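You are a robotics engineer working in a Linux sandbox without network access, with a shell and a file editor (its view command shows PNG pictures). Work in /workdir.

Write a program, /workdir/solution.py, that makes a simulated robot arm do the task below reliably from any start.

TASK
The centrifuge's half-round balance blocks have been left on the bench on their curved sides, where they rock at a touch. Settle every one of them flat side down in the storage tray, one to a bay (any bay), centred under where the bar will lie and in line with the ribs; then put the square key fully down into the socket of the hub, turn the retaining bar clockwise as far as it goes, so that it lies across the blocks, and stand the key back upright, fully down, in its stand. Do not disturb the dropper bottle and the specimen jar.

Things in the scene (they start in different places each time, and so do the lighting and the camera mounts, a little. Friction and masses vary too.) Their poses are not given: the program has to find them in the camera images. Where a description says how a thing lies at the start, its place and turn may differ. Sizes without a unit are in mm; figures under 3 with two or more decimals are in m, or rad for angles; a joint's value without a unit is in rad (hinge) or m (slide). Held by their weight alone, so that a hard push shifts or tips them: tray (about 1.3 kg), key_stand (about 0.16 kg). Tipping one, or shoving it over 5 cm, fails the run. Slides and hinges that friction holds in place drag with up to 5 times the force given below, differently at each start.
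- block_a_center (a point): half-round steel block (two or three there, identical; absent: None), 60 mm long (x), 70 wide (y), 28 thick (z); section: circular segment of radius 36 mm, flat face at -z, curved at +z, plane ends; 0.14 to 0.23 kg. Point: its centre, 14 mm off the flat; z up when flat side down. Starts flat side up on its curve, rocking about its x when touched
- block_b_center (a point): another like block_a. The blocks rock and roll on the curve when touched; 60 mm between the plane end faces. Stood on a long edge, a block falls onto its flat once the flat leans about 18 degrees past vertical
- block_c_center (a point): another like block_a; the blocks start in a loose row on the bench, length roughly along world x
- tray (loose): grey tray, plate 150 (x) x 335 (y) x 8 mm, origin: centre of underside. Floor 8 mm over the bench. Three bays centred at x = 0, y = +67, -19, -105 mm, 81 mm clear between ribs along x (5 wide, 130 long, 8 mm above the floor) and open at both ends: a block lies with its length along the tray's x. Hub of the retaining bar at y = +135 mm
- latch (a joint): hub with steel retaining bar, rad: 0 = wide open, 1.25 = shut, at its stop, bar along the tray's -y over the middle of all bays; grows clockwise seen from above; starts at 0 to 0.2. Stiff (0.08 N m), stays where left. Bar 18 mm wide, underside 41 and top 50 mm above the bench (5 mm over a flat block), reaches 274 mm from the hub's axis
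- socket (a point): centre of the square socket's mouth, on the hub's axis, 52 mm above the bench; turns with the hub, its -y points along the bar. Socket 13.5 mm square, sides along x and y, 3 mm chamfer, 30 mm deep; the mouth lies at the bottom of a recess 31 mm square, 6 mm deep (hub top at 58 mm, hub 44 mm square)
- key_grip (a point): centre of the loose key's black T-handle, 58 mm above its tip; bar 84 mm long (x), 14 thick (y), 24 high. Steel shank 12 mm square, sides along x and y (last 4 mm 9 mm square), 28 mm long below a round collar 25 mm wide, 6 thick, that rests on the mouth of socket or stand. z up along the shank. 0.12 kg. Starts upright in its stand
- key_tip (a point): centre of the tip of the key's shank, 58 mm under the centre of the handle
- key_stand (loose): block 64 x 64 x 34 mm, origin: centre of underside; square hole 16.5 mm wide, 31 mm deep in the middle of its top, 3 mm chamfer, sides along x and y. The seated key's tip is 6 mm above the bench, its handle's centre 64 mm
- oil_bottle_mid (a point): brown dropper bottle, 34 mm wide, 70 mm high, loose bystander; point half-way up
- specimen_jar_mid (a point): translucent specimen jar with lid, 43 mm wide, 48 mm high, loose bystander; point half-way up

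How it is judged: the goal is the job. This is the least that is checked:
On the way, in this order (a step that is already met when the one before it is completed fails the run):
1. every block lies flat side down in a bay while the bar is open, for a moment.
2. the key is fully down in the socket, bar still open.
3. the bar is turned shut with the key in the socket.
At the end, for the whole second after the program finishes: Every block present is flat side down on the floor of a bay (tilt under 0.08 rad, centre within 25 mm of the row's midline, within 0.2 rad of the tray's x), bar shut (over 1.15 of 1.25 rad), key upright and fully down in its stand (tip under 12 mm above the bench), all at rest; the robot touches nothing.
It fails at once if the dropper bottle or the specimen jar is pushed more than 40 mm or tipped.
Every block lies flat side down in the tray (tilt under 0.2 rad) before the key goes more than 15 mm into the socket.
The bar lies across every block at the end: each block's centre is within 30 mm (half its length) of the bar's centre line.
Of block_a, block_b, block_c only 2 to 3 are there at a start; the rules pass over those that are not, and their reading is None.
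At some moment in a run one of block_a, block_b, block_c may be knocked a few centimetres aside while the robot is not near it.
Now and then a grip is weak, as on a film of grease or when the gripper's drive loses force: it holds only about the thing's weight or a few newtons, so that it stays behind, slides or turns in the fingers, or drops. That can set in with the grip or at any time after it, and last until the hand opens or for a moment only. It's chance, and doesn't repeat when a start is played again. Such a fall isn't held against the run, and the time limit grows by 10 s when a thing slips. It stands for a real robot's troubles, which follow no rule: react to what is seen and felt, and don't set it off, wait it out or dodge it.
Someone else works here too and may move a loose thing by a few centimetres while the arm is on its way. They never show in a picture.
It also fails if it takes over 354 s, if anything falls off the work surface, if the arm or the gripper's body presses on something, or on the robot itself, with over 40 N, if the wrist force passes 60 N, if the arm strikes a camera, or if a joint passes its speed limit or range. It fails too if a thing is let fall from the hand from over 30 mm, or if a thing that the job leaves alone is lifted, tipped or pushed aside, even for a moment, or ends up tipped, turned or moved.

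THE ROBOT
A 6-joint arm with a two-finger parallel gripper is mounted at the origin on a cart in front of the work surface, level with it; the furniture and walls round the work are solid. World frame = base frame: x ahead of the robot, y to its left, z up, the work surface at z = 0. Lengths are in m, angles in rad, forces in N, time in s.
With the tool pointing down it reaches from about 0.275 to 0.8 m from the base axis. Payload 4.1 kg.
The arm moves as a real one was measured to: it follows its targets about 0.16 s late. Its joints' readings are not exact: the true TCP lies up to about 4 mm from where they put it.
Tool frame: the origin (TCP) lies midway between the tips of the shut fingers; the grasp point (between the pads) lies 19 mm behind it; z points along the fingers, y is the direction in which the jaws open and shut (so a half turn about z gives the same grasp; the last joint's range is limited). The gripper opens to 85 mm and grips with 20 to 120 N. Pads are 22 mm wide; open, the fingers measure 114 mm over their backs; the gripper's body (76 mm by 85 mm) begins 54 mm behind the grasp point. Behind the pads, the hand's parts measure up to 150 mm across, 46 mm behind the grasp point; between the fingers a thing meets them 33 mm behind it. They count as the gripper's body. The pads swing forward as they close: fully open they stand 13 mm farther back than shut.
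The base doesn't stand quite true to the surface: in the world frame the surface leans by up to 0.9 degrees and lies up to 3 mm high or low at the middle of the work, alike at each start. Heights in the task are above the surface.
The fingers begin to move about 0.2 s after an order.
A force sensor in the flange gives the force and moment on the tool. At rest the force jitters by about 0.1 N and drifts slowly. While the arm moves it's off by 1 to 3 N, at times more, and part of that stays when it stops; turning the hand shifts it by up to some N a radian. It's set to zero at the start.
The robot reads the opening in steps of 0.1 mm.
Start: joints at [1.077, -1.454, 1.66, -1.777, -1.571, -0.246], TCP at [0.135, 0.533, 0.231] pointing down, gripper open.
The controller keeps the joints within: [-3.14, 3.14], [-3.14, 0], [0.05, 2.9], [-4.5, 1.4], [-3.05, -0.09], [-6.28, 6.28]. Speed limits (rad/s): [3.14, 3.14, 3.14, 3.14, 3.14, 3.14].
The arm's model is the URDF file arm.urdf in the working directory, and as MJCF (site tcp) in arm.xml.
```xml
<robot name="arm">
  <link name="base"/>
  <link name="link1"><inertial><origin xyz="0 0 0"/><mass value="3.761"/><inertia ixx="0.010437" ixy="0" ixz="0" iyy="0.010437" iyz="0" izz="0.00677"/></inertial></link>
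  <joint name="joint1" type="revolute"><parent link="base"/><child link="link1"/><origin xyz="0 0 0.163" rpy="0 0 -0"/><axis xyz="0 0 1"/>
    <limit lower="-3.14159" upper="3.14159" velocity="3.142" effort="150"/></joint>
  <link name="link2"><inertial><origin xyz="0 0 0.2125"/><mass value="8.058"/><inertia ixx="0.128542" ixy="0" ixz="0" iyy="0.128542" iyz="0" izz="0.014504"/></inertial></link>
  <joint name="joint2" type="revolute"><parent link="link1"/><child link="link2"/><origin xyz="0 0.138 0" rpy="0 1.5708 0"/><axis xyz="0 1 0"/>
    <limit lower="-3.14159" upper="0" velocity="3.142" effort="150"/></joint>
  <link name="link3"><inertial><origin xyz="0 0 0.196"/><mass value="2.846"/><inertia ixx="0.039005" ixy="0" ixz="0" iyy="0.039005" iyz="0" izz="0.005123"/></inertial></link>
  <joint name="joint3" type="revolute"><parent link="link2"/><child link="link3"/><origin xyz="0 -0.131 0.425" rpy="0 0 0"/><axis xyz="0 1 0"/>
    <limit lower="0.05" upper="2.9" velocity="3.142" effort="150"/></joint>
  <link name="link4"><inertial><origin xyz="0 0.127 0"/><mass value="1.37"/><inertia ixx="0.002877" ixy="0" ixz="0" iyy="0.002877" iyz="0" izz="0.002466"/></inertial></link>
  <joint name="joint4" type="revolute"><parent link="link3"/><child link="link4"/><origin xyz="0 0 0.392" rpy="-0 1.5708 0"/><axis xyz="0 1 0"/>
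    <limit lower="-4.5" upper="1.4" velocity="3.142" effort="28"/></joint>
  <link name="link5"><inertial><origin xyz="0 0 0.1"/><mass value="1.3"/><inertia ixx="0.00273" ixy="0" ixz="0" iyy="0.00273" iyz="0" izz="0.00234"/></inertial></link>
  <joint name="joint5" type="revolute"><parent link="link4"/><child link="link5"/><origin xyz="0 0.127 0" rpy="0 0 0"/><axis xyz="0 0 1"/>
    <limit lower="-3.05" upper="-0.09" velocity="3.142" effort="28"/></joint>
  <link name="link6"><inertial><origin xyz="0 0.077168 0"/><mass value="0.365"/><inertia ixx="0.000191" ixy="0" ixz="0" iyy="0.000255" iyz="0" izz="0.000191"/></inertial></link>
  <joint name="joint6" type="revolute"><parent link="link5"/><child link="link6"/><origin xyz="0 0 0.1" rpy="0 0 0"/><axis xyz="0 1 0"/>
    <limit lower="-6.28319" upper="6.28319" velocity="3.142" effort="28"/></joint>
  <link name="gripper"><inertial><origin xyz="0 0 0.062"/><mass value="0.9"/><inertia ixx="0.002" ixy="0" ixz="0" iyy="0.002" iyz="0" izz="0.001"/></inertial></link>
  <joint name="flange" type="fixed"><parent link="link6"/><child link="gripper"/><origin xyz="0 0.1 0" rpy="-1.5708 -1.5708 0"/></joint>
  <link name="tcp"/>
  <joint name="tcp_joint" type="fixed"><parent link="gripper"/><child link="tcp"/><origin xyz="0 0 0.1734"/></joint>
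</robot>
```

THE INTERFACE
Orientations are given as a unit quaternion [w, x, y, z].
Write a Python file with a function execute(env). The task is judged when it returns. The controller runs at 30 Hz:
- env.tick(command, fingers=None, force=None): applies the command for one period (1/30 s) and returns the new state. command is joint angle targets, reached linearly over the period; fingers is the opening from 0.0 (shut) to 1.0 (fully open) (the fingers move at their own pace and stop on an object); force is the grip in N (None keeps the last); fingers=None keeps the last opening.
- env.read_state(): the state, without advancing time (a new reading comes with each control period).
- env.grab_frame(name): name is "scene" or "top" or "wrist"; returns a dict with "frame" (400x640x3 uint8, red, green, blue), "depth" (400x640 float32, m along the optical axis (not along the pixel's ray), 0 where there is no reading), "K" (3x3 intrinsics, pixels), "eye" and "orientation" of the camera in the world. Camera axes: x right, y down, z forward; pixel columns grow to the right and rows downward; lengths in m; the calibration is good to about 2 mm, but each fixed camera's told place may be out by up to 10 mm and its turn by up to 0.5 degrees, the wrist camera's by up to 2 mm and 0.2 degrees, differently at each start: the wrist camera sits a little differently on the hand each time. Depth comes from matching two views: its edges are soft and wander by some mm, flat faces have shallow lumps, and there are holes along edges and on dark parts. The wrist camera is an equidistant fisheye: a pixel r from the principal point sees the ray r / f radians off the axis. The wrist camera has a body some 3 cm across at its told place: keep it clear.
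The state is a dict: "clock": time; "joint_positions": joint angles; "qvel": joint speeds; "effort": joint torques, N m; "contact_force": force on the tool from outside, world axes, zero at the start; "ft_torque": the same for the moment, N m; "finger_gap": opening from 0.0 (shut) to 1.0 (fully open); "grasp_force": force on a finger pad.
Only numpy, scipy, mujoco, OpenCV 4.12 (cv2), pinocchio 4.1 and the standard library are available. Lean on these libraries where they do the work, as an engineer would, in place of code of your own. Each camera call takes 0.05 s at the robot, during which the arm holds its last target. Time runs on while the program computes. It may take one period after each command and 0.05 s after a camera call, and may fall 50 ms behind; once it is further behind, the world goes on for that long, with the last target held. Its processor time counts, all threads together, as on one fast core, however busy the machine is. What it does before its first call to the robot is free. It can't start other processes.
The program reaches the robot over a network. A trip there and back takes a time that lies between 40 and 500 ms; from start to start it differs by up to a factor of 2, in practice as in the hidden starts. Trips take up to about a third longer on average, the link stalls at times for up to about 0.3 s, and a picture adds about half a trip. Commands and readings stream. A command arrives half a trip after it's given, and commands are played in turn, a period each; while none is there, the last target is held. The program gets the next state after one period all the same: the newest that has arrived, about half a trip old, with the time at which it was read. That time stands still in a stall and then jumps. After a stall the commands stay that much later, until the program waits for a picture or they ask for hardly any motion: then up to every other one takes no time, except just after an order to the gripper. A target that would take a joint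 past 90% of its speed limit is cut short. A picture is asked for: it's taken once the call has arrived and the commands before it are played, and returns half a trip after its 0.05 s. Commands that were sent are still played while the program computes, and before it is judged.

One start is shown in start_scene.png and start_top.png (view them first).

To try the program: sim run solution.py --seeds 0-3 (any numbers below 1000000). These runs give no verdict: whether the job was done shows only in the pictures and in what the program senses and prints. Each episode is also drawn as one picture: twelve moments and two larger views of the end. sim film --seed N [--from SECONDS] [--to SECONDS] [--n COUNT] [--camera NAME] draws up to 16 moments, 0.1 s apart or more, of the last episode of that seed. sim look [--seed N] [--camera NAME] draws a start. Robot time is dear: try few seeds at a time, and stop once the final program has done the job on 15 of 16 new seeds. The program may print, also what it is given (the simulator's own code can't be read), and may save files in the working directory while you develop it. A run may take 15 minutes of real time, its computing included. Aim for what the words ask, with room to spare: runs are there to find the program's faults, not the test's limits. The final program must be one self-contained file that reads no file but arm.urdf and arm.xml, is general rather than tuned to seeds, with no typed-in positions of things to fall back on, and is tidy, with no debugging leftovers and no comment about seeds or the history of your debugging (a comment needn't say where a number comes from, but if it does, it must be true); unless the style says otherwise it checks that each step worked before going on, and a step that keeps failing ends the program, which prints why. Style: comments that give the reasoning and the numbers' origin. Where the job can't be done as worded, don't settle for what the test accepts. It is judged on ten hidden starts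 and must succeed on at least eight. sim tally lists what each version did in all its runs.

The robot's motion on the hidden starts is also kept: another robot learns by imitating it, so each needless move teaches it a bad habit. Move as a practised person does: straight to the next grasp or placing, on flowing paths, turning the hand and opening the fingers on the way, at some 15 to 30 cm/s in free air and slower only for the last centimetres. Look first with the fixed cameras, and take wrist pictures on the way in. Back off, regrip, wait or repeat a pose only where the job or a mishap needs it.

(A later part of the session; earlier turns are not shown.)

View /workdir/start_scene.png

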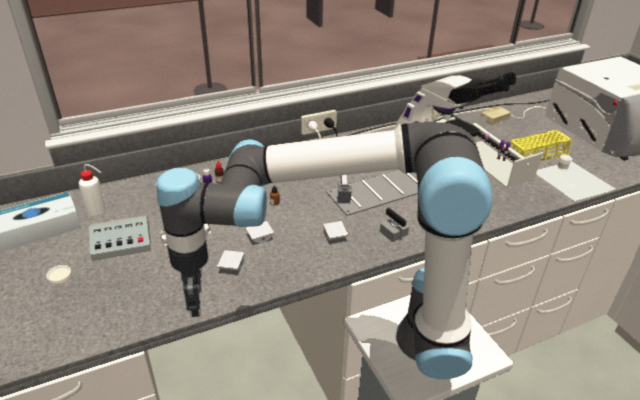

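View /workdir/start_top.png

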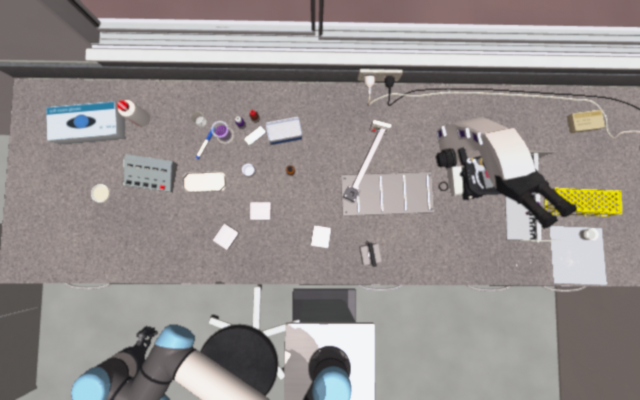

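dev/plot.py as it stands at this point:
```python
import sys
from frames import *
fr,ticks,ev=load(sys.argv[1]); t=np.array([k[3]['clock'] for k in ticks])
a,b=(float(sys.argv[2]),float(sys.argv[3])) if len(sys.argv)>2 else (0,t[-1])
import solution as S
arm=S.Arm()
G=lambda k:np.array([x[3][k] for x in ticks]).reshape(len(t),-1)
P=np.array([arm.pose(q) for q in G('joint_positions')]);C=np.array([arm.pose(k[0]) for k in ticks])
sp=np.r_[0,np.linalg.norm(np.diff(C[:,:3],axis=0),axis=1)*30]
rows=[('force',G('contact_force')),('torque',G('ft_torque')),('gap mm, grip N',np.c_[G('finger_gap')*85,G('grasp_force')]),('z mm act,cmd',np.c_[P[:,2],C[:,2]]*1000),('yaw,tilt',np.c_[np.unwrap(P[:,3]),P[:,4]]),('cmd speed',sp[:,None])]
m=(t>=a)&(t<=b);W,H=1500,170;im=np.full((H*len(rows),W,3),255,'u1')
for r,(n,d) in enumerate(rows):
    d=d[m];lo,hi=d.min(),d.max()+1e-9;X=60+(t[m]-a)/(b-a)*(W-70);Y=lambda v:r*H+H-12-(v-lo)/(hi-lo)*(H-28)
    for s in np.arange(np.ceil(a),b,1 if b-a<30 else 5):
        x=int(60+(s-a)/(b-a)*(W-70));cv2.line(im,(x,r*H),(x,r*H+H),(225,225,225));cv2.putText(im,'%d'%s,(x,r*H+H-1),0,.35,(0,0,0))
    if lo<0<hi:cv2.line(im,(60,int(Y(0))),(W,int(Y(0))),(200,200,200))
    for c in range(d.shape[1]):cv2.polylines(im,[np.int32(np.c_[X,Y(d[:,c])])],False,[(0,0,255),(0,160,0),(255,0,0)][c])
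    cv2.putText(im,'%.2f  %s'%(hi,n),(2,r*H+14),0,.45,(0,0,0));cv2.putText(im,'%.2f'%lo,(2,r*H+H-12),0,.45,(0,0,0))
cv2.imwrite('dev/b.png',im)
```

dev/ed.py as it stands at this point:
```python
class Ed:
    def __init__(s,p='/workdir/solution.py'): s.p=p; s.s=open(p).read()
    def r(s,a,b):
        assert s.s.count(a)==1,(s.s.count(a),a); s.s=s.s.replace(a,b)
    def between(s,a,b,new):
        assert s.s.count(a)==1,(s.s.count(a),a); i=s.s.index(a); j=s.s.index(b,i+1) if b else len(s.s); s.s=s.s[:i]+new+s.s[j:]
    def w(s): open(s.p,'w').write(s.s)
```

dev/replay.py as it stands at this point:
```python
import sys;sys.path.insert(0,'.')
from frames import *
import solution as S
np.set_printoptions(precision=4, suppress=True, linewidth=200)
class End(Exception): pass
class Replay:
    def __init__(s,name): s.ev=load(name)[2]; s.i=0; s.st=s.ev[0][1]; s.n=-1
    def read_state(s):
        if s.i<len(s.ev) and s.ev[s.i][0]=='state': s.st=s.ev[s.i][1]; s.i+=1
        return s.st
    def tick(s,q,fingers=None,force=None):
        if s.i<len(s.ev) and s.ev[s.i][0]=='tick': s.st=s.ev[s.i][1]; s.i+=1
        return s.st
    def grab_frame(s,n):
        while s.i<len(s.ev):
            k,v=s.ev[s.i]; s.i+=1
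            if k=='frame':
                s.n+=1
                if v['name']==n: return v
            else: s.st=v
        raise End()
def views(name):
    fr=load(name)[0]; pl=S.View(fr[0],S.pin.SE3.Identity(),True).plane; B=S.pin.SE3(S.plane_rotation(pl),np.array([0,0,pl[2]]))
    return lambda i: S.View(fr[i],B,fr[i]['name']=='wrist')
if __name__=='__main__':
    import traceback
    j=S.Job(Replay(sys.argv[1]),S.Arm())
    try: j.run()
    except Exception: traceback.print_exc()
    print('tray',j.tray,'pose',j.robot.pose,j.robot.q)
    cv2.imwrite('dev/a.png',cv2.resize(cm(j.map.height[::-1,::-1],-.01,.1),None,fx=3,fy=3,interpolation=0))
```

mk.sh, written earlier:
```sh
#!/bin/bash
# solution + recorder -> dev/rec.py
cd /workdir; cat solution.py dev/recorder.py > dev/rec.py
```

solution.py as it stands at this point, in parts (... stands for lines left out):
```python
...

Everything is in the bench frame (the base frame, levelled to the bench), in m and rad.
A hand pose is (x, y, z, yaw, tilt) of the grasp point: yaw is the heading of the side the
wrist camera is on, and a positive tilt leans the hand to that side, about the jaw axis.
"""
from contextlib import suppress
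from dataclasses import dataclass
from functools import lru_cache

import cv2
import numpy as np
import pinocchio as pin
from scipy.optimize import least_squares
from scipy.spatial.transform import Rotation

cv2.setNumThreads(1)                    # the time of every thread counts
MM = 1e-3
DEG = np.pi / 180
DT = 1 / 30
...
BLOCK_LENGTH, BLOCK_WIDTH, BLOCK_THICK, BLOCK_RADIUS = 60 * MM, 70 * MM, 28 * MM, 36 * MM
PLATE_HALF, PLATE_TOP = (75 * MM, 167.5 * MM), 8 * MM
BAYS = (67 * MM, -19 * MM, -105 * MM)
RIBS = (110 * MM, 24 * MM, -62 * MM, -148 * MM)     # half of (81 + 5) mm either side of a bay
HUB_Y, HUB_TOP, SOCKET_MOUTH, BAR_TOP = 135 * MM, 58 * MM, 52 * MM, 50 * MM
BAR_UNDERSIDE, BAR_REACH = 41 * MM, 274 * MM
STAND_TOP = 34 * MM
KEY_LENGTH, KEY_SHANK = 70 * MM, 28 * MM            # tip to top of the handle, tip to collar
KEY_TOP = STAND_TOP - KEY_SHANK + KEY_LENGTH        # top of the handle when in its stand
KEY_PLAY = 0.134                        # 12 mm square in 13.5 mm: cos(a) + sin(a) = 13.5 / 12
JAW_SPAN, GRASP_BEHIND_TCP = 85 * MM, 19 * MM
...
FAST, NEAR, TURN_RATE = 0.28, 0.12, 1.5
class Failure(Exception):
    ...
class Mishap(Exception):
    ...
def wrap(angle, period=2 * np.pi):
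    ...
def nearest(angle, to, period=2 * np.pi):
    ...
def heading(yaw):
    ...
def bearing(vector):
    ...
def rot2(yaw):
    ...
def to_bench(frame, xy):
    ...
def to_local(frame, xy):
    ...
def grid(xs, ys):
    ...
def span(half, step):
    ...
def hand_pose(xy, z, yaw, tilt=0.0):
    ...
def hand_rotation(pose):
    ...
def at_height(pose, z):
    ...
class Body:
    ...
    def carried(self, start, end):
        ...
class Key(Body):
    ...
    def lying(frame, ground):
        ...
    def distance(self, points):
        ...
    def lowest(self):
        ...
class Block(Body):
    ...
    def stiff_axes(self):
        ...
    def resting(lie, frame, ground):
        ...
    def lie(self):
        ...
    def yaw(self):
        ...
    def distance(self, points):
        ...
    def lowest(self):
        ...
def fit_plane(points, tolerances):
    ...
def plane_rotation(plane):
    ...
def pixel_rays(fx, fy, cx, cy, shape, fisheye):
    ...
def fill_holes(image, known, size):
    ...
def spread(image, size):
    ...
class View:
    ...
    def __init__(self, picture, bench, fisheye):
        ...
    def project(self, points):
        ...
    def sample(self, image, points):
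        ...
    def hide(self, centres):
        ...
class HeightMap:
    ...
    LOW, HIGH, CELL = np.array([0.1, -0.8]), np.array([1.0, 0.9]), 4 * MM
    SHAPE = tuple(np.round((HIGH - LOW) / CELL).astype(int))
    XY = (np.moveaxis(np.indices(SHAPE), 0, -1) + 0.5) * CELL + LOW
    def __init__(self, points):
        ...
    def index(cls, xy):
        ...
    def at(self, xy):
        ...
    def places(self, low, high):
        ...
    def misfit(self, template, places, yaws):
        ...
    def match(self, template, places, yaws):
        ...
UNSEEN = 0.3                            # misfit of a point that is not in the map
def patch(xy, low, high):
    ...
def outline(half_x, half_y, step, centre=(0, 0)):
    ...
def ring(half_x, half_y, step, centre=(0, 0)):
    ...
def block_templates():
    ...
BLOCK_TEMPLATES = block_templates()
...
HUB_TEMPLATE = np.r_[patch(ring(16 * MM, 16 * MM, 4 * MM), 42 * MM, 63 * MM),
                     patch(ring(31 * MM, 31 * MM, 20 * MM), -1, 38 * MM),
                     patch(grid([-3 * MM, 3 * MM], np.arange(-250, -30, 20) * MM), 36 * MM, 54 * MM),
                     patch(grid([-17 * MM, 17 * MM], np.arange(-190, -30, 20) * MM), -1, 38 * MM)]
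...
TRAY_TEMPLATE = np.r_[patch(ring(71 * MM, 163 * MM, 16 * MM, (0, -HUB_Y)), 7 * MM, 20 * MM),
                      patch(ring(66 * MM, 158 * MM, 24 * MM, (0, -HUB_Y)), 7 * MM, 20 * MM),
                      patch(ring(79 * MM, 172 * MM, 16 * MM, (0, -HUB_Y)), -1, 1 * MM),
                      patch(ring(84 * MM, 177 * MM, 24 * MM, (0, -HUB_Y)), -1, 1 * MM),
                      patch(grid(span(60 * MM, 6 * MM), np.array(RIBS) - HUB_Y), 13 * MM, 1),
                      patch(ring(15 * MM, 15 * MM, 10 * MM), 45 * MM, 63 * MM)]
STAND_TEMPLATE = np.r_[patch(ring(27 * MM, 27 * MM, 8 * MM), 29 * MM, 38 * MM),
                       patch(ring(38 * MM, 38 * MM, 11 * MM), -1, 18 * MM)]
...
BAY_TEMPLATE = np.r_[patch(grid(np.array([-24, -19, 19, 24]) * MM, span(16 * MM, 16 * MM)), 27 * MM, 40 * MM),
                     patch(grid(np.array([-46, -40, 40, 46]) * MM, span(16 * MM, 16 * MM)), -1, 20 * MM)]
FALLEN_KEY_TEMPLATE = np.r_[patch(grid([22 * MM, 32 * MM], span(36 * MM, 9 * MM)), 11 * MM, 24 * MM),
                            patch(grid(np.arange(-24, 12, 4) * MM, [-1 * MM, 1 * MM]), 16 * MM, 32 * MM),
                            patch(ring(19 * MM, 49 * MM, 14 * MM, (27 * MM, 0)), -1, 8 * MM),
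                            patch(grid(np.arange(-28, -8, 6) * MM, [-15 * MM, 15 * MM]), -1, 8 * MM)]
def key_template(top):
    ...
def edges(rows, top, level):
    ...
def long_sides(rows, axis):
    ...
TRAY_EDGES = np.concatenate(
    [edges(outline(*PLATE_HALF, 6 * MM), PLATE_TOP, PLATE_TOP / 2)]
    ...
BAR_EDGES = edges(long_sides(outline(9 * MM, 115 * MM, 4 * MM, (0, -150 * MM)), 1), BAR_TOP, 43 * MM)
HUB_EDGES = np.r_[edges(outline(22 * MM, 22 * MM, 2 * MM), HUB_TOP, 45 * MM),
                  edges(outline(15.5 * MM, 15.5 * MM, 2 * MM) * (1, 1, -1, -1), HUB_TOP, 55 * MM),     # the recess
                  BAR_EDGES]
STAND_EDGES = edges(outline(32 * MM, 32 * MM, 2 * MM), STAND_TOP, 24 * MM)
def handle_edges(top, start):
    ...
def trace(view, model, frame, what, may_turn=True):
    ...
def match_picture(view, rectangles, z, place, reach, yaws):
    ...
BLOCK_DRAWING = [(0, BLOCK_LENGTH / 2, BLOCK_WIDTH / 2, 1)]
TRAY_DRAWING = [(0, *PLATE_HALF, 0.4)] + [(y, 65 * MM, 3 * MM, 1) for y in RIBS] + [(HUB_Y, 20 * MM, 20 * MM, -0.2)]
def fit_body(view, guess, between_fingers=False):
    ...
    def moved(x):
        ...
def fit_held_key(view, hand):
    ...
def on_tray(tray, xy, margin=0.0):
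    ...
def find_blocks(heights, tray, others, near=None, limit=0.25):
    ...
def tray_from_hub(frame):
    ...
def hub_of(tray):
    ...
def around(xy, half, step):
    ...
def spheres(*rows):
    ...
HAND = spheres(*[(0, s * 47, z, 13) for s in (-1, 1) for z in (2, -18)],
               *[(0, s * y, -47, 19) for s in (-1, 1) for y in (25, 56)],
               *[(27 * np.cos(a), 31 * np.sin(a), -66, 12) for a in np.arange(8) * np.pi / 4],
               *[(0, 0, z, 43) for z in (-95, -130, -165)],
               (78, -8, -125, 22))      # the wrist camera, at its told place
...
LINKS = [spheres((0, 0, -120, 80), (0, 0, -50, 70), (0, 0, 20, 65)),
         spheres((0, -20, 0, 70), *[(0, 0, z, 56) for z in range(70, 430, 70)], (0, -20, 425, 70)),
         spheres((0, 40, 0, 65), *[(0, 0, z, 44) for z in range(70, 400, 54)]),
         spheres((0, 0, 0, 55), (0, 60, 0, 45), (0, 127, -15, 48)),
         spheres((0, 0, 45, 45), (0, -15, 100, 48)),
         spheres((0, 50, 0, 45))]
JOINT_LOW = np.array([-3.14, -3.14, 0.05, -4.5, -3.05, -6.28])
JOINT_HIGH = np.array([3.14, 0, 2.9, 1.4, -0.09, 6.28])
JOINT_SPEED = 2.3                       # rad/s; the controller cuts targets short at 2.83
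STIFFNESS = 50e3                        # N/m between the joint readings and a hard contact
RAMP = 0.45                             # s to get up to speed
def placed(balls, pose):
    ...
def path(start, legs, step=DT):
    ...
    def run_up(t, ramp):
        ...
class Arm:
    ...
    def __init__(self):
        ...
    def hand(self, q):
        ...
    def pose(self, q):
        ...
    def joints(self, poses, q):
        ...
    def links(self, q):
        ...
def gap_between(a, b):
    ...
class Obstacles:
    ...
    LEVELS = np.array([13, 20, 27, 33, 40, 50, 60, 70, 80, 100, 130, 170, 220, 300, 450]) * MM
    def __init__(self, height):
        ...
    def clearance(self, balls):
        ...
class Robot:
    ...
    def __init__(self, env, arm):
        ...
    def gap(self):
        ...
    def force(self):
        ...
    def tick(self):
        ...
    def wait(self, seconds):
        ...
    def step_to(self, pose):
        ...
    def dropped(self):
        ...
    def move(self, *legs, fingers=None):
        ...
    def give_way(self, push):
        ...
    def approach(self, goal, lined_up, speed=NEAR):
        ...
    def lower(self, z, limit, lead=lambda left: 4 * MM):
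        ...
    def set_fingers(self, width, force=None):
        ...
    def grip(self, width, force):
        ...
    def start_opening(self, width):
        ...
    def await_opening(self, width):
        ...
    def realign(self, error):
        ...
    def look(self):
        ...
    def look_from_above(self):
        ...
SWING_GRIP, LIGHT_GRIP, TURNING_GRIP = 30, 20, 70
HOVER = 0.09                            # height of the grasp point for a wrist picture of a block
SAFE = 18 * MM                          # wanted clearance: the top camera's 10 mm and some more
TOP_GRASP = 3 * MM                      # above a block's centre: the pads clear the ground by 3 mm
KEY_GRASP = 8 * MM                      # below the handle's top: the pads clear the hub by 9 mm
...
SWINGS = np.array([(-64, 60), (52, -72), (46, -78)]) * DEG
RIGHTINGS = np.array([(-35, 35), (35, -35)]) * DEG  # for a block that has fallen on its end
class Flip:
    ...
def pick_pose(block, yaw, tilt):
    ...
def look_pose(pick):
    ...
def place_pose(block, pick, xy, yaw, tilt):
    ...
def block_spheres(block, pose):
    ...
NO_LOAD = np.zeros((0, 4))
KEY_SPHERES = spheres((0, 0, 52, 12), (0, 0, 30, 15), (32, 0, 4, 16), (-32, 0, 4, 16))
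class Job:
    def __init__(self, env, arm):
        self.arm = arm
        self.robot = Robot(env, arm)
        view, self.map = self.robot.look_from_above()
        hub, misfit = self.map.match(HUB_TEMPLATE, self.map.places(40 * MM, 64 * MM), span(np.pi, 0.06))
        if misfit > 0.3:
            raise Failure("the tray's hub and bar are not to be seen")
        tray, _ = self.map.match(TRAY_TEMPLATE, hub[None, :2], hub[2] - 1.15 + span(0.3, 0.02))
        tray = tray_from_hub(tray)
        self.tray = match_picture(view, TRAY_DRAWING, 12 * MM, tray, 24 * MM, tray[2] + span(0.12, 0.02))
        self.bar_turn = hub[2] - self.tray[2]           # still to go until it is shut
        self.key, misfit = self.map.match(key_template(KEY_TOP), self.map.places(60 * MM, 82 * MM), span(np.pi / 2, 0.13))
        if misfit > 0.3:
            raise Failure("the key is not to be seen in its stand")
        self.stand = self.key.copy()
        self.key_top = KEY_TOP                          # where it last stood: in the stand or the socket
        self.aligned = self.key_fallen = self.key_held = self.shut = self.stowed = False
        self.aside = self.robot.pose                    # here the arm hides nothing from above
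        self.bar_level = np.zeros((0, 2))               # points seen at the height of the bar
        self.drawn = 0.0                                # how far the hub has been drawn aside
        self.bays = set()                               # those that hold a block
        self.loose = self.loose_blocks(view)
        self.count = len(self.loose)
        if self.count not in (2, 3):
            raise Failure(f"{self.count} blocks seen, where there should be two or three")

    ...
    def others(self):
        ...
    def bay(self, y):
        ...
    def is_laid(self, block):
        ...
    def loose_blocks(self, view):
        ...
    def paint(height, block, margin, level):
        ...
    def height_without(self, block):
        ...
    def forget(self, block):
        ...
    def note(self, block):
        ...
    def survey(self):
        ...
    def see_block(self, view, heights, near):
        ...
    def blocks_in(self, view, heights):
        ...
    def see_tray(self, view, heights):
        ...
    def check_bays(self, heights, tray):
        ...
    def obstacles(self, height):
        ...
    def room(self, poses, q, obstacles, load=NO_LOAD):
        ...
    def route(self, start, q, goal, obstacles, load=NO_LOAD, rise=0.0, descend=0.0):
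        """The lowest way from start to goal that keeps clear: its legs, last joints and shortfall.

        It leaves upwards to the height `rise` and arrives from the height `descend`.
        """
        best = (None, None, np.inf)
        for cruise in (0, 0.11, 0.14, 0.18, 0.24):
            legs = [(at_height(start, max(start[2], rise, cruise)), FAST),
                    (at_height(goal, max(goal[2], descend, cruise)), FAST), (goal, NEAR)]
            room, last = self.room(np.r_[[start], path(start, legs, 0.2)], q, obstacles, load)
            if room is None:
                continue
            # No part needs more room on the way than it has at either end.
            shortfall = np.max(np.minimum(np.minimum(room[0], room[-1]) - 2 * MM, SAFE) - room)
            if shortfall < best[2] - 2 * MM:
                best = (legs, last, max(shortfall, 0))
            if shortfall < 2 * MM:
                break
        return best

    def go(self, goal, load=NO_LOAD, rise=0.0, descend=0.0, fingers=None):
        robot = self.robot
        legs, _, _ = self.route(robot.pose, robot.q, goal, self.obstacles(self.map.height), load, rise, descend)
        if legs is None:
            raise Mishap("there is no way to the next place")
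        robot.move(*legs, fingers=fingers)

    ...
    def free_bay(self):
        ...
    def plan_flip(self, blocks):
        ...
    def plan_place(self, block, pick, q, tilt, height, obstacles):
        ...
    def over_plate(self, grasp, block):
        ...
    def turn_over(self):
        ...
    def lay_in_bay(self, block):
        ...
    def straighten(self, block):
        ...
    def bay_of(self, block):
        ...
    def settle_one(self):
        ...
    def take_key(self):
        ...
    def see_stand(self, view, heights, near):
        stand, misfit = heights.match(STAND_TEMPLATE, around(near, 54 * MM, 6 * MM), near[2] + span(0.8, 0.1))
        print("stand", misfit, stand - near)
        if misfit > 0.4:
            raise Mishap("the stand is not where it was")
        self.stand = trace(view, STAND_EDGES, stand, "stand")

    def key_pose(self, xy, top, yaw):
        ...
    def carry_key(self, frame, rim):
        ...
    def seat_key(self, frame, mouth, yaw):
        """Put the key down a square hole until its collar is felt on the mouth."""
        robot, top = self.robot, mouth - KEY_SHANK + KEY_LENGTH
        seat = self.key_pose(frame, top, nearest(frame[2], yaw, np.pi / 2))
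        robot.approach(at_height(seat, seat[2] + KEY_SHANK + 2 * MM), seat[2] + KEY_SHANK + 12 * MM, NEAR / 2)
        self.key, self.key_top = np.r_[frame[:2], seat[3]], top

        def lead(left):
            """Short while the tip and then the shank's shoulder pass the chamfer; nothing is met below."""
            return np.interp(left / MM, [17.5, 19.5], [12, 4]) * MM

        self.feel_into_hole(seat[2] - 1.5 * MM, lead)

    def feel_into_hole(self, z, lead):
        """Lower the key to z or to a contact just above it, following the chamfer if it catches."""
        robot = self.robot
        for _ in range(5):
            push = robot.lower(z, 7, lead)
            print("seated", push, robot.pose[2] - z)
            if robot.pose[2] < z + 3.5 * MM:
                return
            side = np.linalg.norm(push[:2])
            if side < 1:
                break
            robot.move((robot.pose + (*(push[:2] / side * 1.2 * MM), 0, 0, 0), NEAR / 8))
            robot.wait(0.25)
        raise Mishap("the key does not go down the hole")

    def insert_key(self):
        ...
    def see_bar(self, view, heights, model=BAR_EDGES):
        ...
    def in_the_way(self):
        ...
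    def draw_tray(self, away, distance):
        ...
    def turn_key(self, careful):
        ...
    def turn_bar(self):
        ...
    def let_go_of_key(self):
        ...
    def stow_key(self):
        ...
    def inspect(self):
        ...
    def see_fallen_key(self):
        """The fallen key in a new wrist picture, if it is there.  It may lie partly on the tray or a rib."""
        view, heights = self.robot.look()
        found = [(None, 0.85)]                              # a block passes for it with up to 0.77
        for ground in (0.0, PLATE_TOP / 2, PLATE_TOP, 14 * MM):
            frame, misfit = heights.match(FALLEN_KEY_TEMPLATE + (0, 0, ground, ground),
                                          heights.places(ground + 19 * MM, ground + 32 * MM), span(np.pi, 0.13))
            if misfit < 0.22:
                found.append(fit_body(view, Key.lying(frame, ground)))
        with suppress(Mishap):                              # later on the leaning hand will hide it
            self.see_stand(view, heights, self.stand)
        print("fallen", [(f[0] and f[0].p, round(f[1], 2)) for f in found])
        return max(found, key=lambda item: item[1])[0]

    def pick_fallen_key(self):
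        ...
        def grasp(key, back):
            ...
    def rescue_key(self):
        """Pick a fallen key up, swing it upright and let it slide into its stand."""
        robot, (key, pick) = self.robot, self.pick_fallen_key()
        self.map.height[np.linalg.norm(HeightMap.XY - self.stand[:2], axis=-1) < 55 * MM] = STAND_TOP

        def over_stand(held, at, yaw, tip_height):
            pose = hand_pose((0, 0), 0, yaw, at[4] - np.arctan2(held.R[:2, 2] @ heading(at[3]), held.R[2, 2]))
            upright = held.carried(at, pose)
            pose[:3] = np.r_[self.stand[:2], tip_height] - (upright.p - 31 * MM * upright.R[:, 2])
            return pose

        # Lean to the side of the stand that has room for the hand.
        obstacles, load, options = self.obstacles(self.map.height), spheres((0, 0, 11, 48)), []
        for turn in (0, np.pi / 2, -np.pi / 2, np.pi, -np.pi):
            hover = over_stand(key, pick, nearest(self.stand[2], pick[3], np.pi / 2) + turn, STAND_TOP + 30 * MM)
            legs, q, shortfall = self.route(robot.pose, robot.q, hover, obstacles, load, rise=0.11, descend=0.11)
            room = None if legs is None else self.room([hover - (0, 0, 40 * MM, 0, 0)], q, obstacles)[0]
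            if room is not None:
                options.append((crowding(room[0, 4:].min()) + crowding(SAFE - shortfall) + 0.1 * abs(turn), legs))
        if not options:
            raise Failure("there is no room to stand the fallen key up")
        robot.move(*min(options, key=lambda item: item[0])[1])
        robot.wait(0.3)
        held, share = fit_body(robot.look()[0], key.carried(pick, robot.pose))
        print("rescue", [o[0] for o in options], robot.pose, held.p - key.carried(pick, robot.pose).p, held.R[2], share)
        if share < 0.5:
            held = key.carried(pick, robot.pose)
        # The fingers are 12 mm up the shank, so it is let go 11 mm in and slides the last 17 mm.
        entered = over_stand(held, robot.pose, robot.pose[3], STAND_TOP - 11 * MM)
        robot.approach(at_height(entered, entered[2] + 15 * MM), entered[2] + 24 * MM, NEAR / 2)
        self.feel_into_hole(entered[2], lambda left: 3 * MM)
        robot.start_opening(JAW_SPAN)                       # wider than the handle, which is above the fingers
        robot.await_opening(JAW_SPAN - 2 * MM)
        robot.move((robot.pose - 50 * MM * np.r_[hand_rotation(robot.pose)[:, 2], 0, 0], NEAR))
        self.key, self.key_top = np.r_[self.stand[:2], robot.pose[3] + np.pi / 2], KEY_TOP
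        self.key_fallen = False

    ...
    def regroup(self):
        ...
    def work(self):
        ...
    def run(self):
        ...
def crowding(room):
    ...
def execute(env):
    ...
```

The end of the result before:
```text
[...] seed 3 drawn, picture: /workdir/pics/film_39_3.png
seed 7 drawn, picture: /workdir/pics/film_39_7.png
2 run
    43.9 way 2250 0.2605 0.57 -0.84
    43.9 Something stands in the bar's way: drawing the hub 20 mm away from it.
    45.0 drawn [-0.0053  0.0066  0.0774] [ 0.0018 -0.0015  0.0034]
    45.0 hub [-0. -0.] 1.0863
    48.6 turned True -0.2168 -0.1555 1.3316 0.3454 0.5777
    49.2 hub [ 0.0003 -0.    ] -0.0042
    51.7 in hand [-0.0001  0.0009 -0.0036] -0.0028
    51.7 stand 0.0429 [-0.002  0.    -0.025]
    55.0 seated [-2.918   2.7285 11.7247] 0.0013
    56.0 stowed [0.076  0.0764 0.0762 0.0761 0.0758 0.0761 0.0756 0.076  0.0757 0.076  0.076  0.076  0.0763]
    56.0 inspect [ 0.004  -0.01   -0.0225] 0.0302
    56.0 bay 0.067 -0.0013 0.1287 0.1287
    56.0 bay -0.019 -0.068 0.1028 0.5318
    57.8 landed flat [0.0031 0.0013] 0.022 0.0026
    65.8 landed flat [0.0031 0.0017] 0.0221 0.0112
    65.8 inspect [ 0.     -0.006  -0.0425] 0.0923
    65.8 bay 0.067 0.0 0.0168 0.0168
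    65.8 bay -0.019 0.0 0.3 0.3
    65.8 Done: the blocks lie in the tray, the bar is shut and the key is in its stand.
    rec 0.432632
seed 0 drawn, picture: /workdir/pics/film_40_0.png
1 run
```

```bash
cd /workdir; sim film --seed 7 --from 71.3 --to 75.8 --n 16 --camera wrist; python3 dev/plot.py 7 68 77
```

```text
picture: /workdir/pics/part_0_7.png
```

View /workdir/pics/part_0_7.png

View /workdir/dev/b.png

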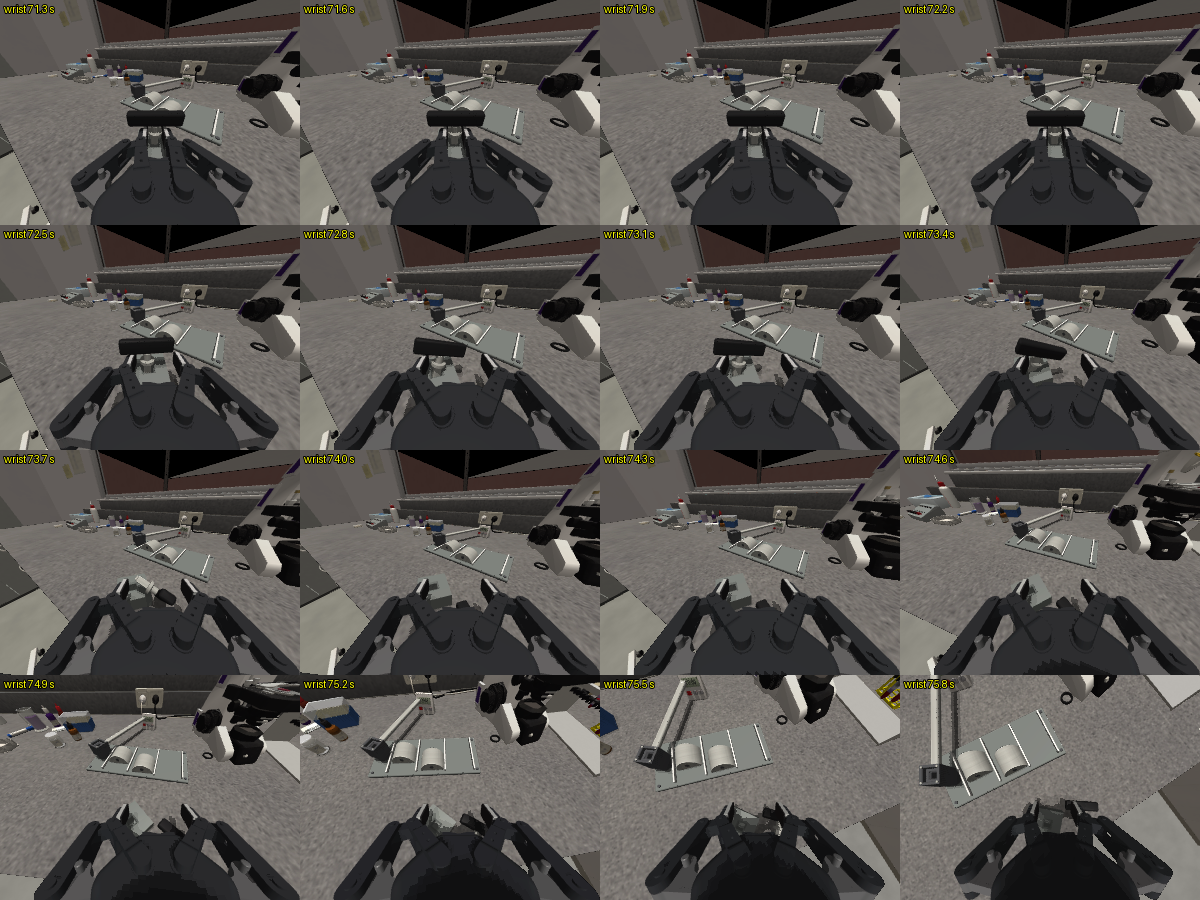

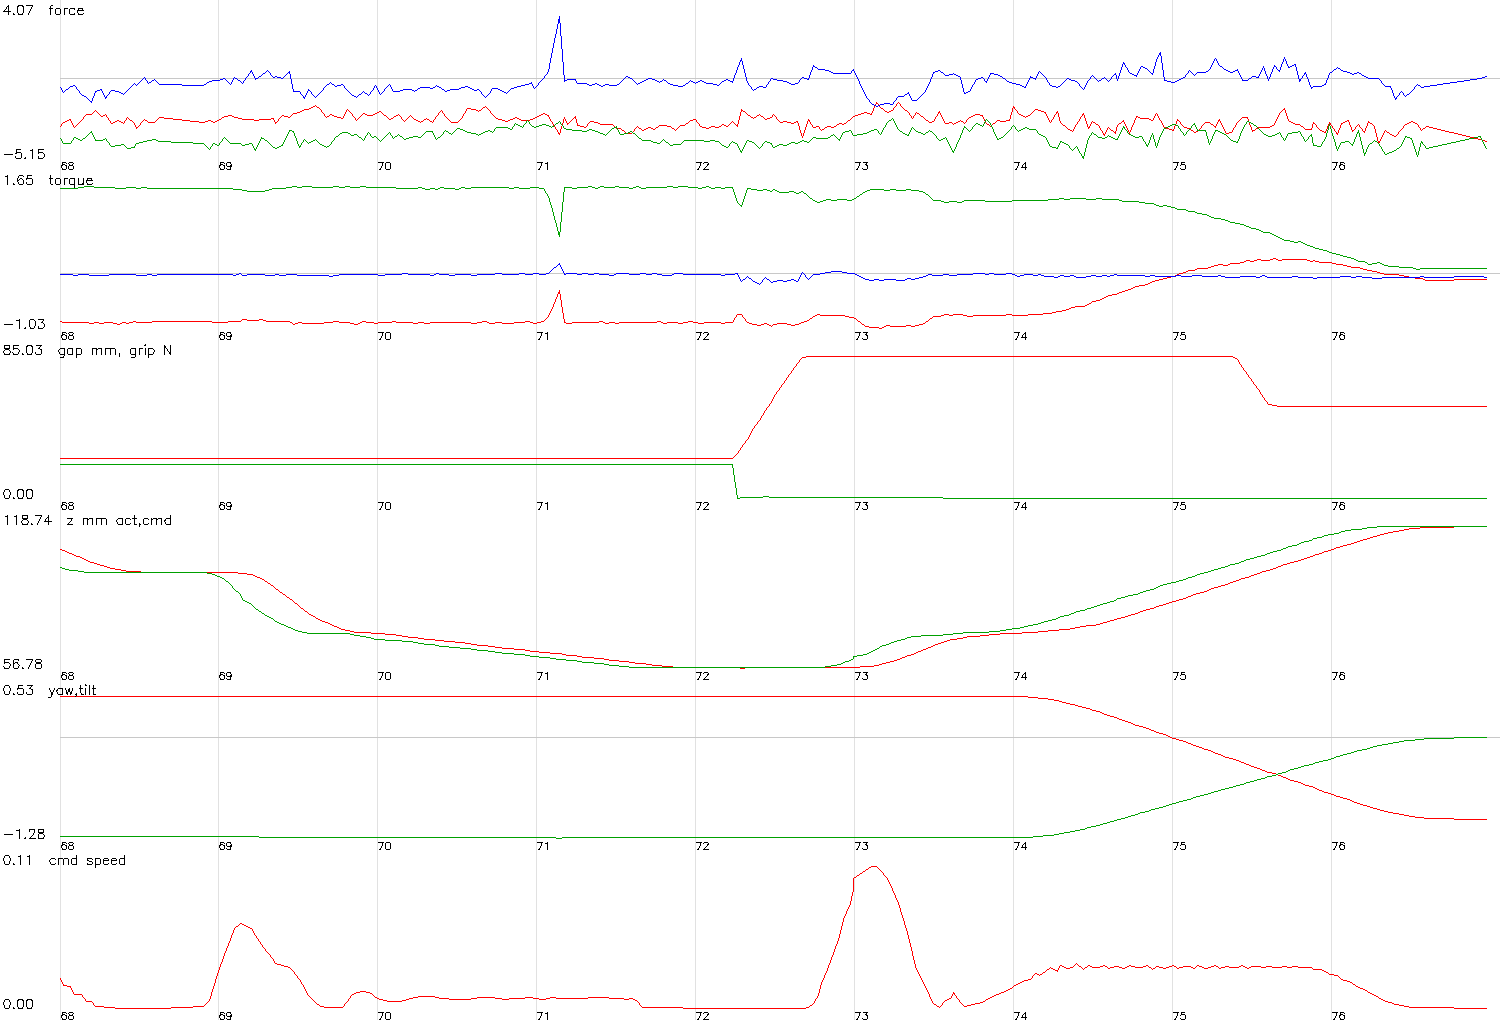

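```bash
cd /workdir; cat > dev/e13.py <<'E'
from ed import Ed
e=Ed()
e.between("        best = (None, None, np.inf)","    def go(self",'''        best = (None, None, SAFE + 4 * MM)                  # any shorter and something would touch
        for upright, cruise in product((False, True), (0, 0.11, 0.14, 0.18, 0.24)):
            vias = [at_height(start, max(start[2], rise, cruise)), at_height(goal, max(goal[2], descend, cruise))]
            if upright:                                     # a leaning hand sweeps wide as it turns
                vias[1:1] = [hand_pose(via, via[2], via[3]) for via in vias]
            legs = [(via, FAST) for via in vias] + [(goal, NEAR)]
            room, last = self.room(np.r_[[start], path(start, legs, 0.15)], q, obstacles, load)
            if room is None:
                continue
            # No part needs more room on the way than it has at either end.
            shortfall = np.max(np.minimum(np.minimum(room[0], room[-1]) - 2 * MM, SAFE) - room)
            if shortfall < best[2] - 2 * MM:
                best = (legs, last, max(shortfall, 0))
                self.dbg = (upright, cruise, room[:, :len(HAND)].min(), room[:, len(HAND) + len(load):].min())
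            if shortfall < 3 * MM:
                break
        return best

''')
e.r("from functools import lru_cache\n","from functools import lru_cache\nfrom itertools import product\n")
e.between("        robot.start_opening(JAW_SPAN)                       # wider","        self.key, self.key_top = np.r_[self.stand[:2], robot.pose[3] + np",'''        # The handle drops onto the fingers, which would drag key and stand along.  So tip them
        # steeply about its near edge, and it slides off as they draw back.
        robot.start_opening(33 * MM)
        robot.await_opening(30 * MM)
        ahead = np.r_[heading(robot.pose[3]), 0]
        edge = np.r_[self.stand[:2], STAND_TOP + 33 * MM] - 7 * MM * ahead
        steep = robot.pose + (0, 0, 0, 0, 32 * DEG)
        steep[:3] = edge + hand_rotation(steep) @ hand_rotation(robot.pose).T @ (robot.pose[:3] - edge)
        robot.move((steep, NEAR), (steep - np.r_[40 * MM * ahead, 0, 0], NEAR / 2))
''')
e.r("def feel_into_hole(self, z, lead):","def feel_into_hole(self, z, lead, nudge):")
e.r("push[:2] / side * 1.2 * MM","push[:2] / side * nudge")
e.r("self.feel_into_hole(seat[2] - 1.5 * MM, lead)","self.feel_into_hole(seat[2] - 1.5 * MM, lead, 1.2 * MM)")
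e.r("lambda left: 3 * MM)","lambda left: 3 * MM, 2.5 * MM)")
e.r("found = [(None, 0.85)]                              # a block passes for it with up to 0.77","found = [(None, 0.9)]                               # a block passes for it with up to 0.87")
e.r("        if misfit > 0.4:\n            raise Mishap(\"the stand","        if misfit > 0.3:\n            raise Mishap(\"the stand")
e.w()
E
python3 dev/e13.py; cat > dev/t12.py <<'E'
from replay import *
rt=S.Job.route;S.print=lambda*a:None
def R(self,*a,**k):
    self.dbg=None;r=rt(self,*a,**k);d=self.dbg
    print(None if d is None else '[%s%.2f h%d a%d s%d]'%('U' if d[0] else '',d[1],d[2]*1e3,d[3]*1e3,r[2]*1e3),end=' ');return r
S.Job.route=R
for s in sys.argv[1:]:
    try:S.Job(Replay(s),S.Arm()).run()
    except (End,S.Failure):pass
    print('\n--',s)
E
python3 dev/t12.py 0 3 6 8 9 10 12; dev/mk.sh; (cat dev/rec.py; echo "PLAN={5:44}"; cat dev/inj_drop.py) > dev/inj.py; sim run dev/inj.py --seeds 3,7 | grep -v -E " (held|seen|plan|landed|laid|bay) " | cut -c1-200
```

```text
[0.00 h44 a84 s0] [0.00 h35 a35 s0] [0.00 h35 a35 s0] [0.11 h34 a86 s0] [0.00 h-9 a71 s0] [0.00 h31 a15 s0] [0.00 h31 a15 s0] [0.00 h33 a86 s0] [0.00 h-9 a88 s0] [0.00 h18 a88 s0] [0.00 h43 a88 s0] [0.00 h21 a88 s0] [0.00 h25 a88 s0] [0.00 h32 a88 s0] [0.00 h35 a87 s0] [0.00 h-3 a87 s0] 
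-- 0
[0.00 h44 a12 s0] [0.00 h30 a39 s0] [0.00 h30 a48 s0] [0.11 h29 a85 s0] [0.00 h-9 a37 s0] [0.00 h13 a33 s0] [0.00 h17 a33 s0] [0.11 h26 a86 s0] [0.00 h-10 a87 s0] [0.00 h17 a88 s0] [0.00 h79 a88 s0] [0.00 h46 a66 s0] [0.00 h-12 a-7 s0] [0.00 h-12 a17 s0] [0.00 h-12 a66 s0] [U0.00 h-12 a16 s0] [0.00 h-12 a16 s0] [0.00 h8 a35 s0] 
-- 3
[0.00 h42 a46 s0] [0.00 h22 a29 s0] [0.00 h22 a43 s0] [0.11 h35 a86 s0] [0.00 h-9 a60 s0] [0.00 h19 a18 s0] [0.00 h19 a18 s0] [0.11 h32 a85 s0] [0.00 h-9 a87 s0] [0.00 h19 a87 s0] [0.00 h21 a87 s0] 
-- 6
[0.00 h50 a43 s0] [0.00 h13 a40 s0] [0.00 h46 a45 s0] [0.00 h25 a43 s0] [0.00 h25 a50 s0] [0.14 h18 a84 s0] [0.00 h41 a85 s0] [0.14 h37 a85 s0] [0.00 h-9 a73 s0] [0.00 h24 a14 s0] [0.00 h96 a28 s0] [0.14 h58 a85 s0] [0.00 h-9 a86 s0] [0.00 h17 a87 s0] [0.00 h17 a86 s0] 
-- 8
[0.00 h55 a35 s0] [0.00 h19 a25 s0] [0.00 h19 a25 s0] [0.11 h35 a85 s0] [0.00 h45 a86 s0] [0.11 h35 a85 s0] [0.00 h-9 a88 s0] [0.00 h42 a23 s0] [0.00 h45 a23 s0] [0.11 h35 a85 s0] [0.00 h-9 a51 s0] [0.00 h-4 a-3 s0] [0.00 h30 a54 s0] [0.00 h27 a87 s2] [0.00 h-9 a89 s0] [0.00 h14 a88 s0] [0.00 h33 a88 s0] [0.00 h34 a87 s0] [0.00 h-13 a88 s0] [0.00 h-9 a88 s0] [0.00 h19 a88 s0] [0.00 h1 a88 s0] 
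-- 9
[0.00 h42 a84 s0] [0.00 h27 a38 s0] [0.00 h79 a38 s0] [0.11 h36 a85 s0] [0.00 h-9 a68 s0] [0.00 h25 a20 s0] [0.00 h25 a29 s0] [0.00 h15 a86 s2] [0.00 h-9 a41 s0] [0.00 h11 a20 s0] [0.00 h29 a20 s0] [0.11 h35 a86 s0] [0.00 h-9 a88 s0] [0.00 h19 a88 s0] [0.00 h18 a88 s0] 
-- 10
[0.00 h46 a84 s0] [0.00 h22 a33 s0] [0.00 h46 a77 s0] [0.00 h18 a24 s0] [0.00 h25 a24 s0] [0.14 h25 a85 s0] [0.00 h49 a87 s0] [0.00 h30 a20 s0] [0.00 h32 a20 s0] [0.14 h47 a85 s0] [0.00 h-8 a86 s0] [0.00 h96 a20 s0] [0.00 h96 a20 s0] [0.11 h27 a85 s0] [0.00 h-9 a74 s0] [0.00 h-6 a28 s0] [0.00 h46 a71 s0] [0.00 h-6 a28 s0] [0.00 h29 a29 s0] [0.00 h21 a86 s0] [0.00 h-9 a87 s0] [0.00 h13 a87 s0] [0.00 h15 a87 s0] 
-- 12
seed 3: ran (82.34 s, 1.93 s of it while the program computed)
  peaks (forces smoothed over 0.04 s; joint_speed as a share of its limit): {'wrist_N': 24.57, 'joint_speed': 0.64}; upsets: ['tray was moved 25 mm at 12.2 s', 'block_c knocked at 34.5 s']
  printed:
    31.6 key 0.0145 [-0.006  0.004 -0.125]
    31.6 stand 0.1446 [-0.002 -0.004  0.025]
    INJECT 34.4
    35.3 Mishap: the load slipped out of the fingers.
    36.4 stand 0.0589 [ 0.    -0.002  0.025]
    36.4 fallen [(None, 0.9), (array([ 0.4606, -0.1078,  0.0124]), 0.98), (array([ 0.4055, -0.278 ,  0.0248]), 0.71), (array([ 0.5806, -0.0051,  0.0302]), 0.56), (array([ 0.6549, -0.4327,  0.0294]), 0
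    38.5 stand 0.1768 [ 0.002  0.01  -0.15 ]
    38.5 fallen [(None, 0.9), (array([ 0.462 , -0.1068,  0.0126]), 0.99), (array([ 0.5905, -0.1141,  0.0199]), 0.86), (array([ 0.5669, -0.1083,  0.0391]), 0.81), (array([ 0.5897, -0.1137,  0.0347]), 0
    45.8 rescue [np.float64(3.0096600774286486), np.float64(0.3929486184481248), np.float64(0.3929486184481248)] [ 0.4274 -0.2523  0.0937  3.2892 -1.2566] [ 0.0134 -0.0055  0.0037] [0.0328 0.3786 0.92
    48.1 seated [-1.8809  2.5477  8.9679] 0.0119
    49.4 seated [-0.1652 -0.4344  7.185 ] 0.011
    49.4 Mishap: the key does not go down the hole.
    53.3 stand 0.0268 [ 0.002 -0.002  0.05 ]
    53.3 fallen [(None, 0.9), (array([ 0.4172, -0.2706,  0.0278]), 0.77)]
    54.7 stand 0.0268 [-0.002  0.    -0.025]
    54.7 fallen [(None, 0.9), (array([ 0.5422, -0.005 ,  0.0243]), 0.73), (array([ 0.5773, -0.1169,  0.035 ]), 0.73), (array([ 0.5785, -0.122 ,  0.033 ]), 0.72)]
    56.2 stand 0.0268 [0.004 0.    0.075]
    56.2 fallen [(None, 0.9), (array([ 0.4166, -0.2706,  0.0279]), 0.81)]
    58.2 stand 0.0768 [-0.002  0.    -0.125]
    58.2 fallen [(None, 0.9), (array([ 0.6533, -0.4281,  0.0183]), 0.65), (array([ 0.5497, -0.0997,  0.0276]), 0.59), (array([ 0.5786, -0.1126,  0.0338]), 0.74), (array([ 0.5642, -0.1142,  0.0313]), 0
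    58.2 Mishap: the key is not lying anywhere that it could be picked up.
    61.8 key 0.1645 [-0.04  -0.01  -1.525]
    61.8 Mishap: the key does not stand where it was left.
    63.5 stand 0.0268 [ 0.002 -0.002  0.   ]
    63.5 fallen [(None, 0.9), (array([ 0.5496, -0.1135,  0.027 ]), 0.61), (array([ 0.5709, -0.099 ,  0.0312]), 0.72), (array([ 0.4154, -0.2689,  0.028 ]), 0.77)]
    65.0 stand 0.1232 [ 0.004  0.002 -0.05 ]
    65.0 fallen [(None, 0.9), (array([ 0.553 , -0.1119,  0.0242]), 0.6), (array([0.688 , 0.364 , 0.0205]), 0.0), (array([ 0.4381, -0.2422,  0.0278]), 0.77)]
    66.4 stand 0.0214 [-0.002 -0.004  0.025]
    66.4 fallen [(None, 0.9), (array([ 0.5516, -0.114 ,  0.0267]), 0.62), (array([ 0.5546, -0.1   ,  0.0329]), 0.73), (array([ 0.427 , -0.2367,  0.0279]), 0.72)]
    68.5 stand 0.1982 [ 0.    -0.01  -0.175]
    68.5 fallen [(None, 0.9), (array([ 0.4433, -0.2627,  0.028 ]), 0.79), (array([ 0.5537, -0.1168,  0.0333]), 0.68)]
    68.5 Mishap: the key is not lying anywhere that it could be picked up.
    71.2 key 0.1758 [-0.04  -0.01  -1.525]
    71.2 Mishap: the key does not stand where it was left.
    73.0 stand 0.0268 [-0.002 -0.002  0.075]
    73.0 fallen [(None, 0.9), (array([ 0.5504, -0.1139,  0.0271]), 0.6), (array([ 0.5562, -0.1004,  0.0343]), 0.73), (array([ 0.4373, -0.2648,  0.0278]), 0.7)]
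    74.4 stand 0.1339 [ 0.002 -0.002  0.025]
    74.4 fallen [(None, 0.9), (array([ 0.5523, -0.1119,  0.0238]), 0.57), (array([ 0.4403, -0.2333,  0.0277]), 0.64), (array([ 0.4392, -0.246 ,  0.0277]), 0.79)]
    75.9 stand 0.0268 [-0.002  0.     0.   ]
    75.9 fallen [(None, 0.9), (array([ 0.5515, -0.1132,  0.027 ]), 0.63), (array([ 0.5739, -0.1002,  0.0338]), 0.78), (array([ 0.4244, -0.2372,  0.0279]), 0.76)]
    77.9 stand 0.1982 [ 0.    -0.002  0.325]
    77.9 fallen [(None, 0.9), (array([ 0.579 , -0.1126,  0.035 ]), 0.76), (array([ 0.5539, -0.1153,  0.0331]), 0.69)]
    77.9 Mishap: the key is not lying anywhere that it could be picked up.
    80.5 key 0.1645 [-0.04  -0.008 -1.525]
    80.5 Mishap: the key does not stand where it was left.
    80.5 Stopped: too many mishaps.
    rec 0.431790
seed 7: ran (91.52 s, 0.77 s of it while the program computed)
  peaks (forces smoothed over 0.04 s; joint_speed as a share of its limit): {'wrist_N': 20.83, 'joint_speed': 0.67}; upsets: ['block_b knocked at 31.2 s']
  printed:
    30.7 key 0.0145 [0.004 0.004 0.1  ]
    30.7 stand 0.1464 [-0.002  0.     0.05 ]
    INJECT 33.3917
    34.2 Mishap: the load slipped out of the fingers.
    35.3 stand 0.2518 [-0.034  0.054 -0.4  ]
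    35.3 fallen [(None, 0.9), (array([ 0.5252, -0.1059,  0.0195]), 0.85), (array([ 0.5211, -0.1103,  0.0206]), 1.0), (array([ 0.5212, -0.11  ,  0.0205]), 0.99), (array([ 0.6026, -0.1019,  0.0368]), 0.
    36.7 stand 0.1393 [0.    0.    0.025]
    36.7 fallen [(None, 0.9), (array([ 0.5222, -0.1107,  0.0204]), 0.97), (array([ 0.5222, -0.1112,  0.0206]), 0.97), (array([ 0.5991, -0.0984,  0.0277]), 0.58)]
    43.2 rescue [np.float64(0.14028469826946172), np.float64(3.6989934392160913), np.float64(1.9028175400331604), np.float64(1.902817540033179)] [ 0.4149 -0.213   0.0957  0.5051 -1.2566] [ 0.0004 -0.0
    45.4 seated [-2.1236 -0.2197  7.8133] 0.0102
    47.1 seated [-3.0367 -0.322   9.3336] 0.0058
    48.8 seated None 0.0
    52.4 key 0.0097 [ 0.      0.004  -3.1666]
    52.4 stand 0.1411 [-0.006  0.     0.   ]
    56.0 in hand [-0.0003 -0.0003 -0.0075] -0.0037
    57.7 in hand [-0.0003 -0.0005 -0.0076] -0.0061
    57.7 stand 0.0375 [-0.002  0.002 -0.025]
    61.1 seated [-3.0777  1.0318 12.935 ] 0.0015
    62.2 stowed [0.0758 0.0764 0.0762 0.0761 0.076  0.0759 0.0759 0.0757 0.0758 0.076  0.0763 0.0758 0.0761]
    71.8 key 0.0097 [ 0.    0.   -0.05]
    71.8 stand 0.1464 [0.    0.002 0.05 ]
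    75.4 in hand [-0.0002 -0.0003 -0.0076] -0.0031
    75.4 hub [-0.0003  0.    ] 1.1922
    78.7 seated [-2.9966  0.9278 12.3821] 0.0016
    78.7 way 1988 0.2718 0.454 -0.6044
    78.7 Something stands in the bar's way: drawing the hub 7 mm away from it.
    79.4 drawn [-0.0021  0.0012  0.026 ] [ 0.001  -0.001  -0.0026]
    79.4 hub [0.0001 0.0002] 1.1913
    82.5 turned True -0.1302 -0.0784 1.4086 0.1396 0.3611
    83.1 hub [-0.0001  0.    ] 0.0018
    85.0 in hand [-0.0004 -0.0002 -0.0074] -0.0058
    85.0 stand 0.0375 [-0.002  0.002  0.05 ]
    88.5 seated [-2.8556  2.108  13.8896] 0.0015
    89.6 stowed [0.0759 0.076  0.0762 0.0762 0.0763 0.0757 0.0762 0.0761 0.0762 0.0762 0.076  0.076  0.0764]
    89.6 inspect [ 0.006  -0.004  -0.0025] 0.0113
    89.6 Done: the blocks lie in the tray, the bar is shut and the key is in its stand.
    rec 0.427894
seed 3 drawn, picture: /workdir/pics/film_42_3.png
seed 7 drawn, picture: /workdir/pics/film_42_7.png
2 run
```

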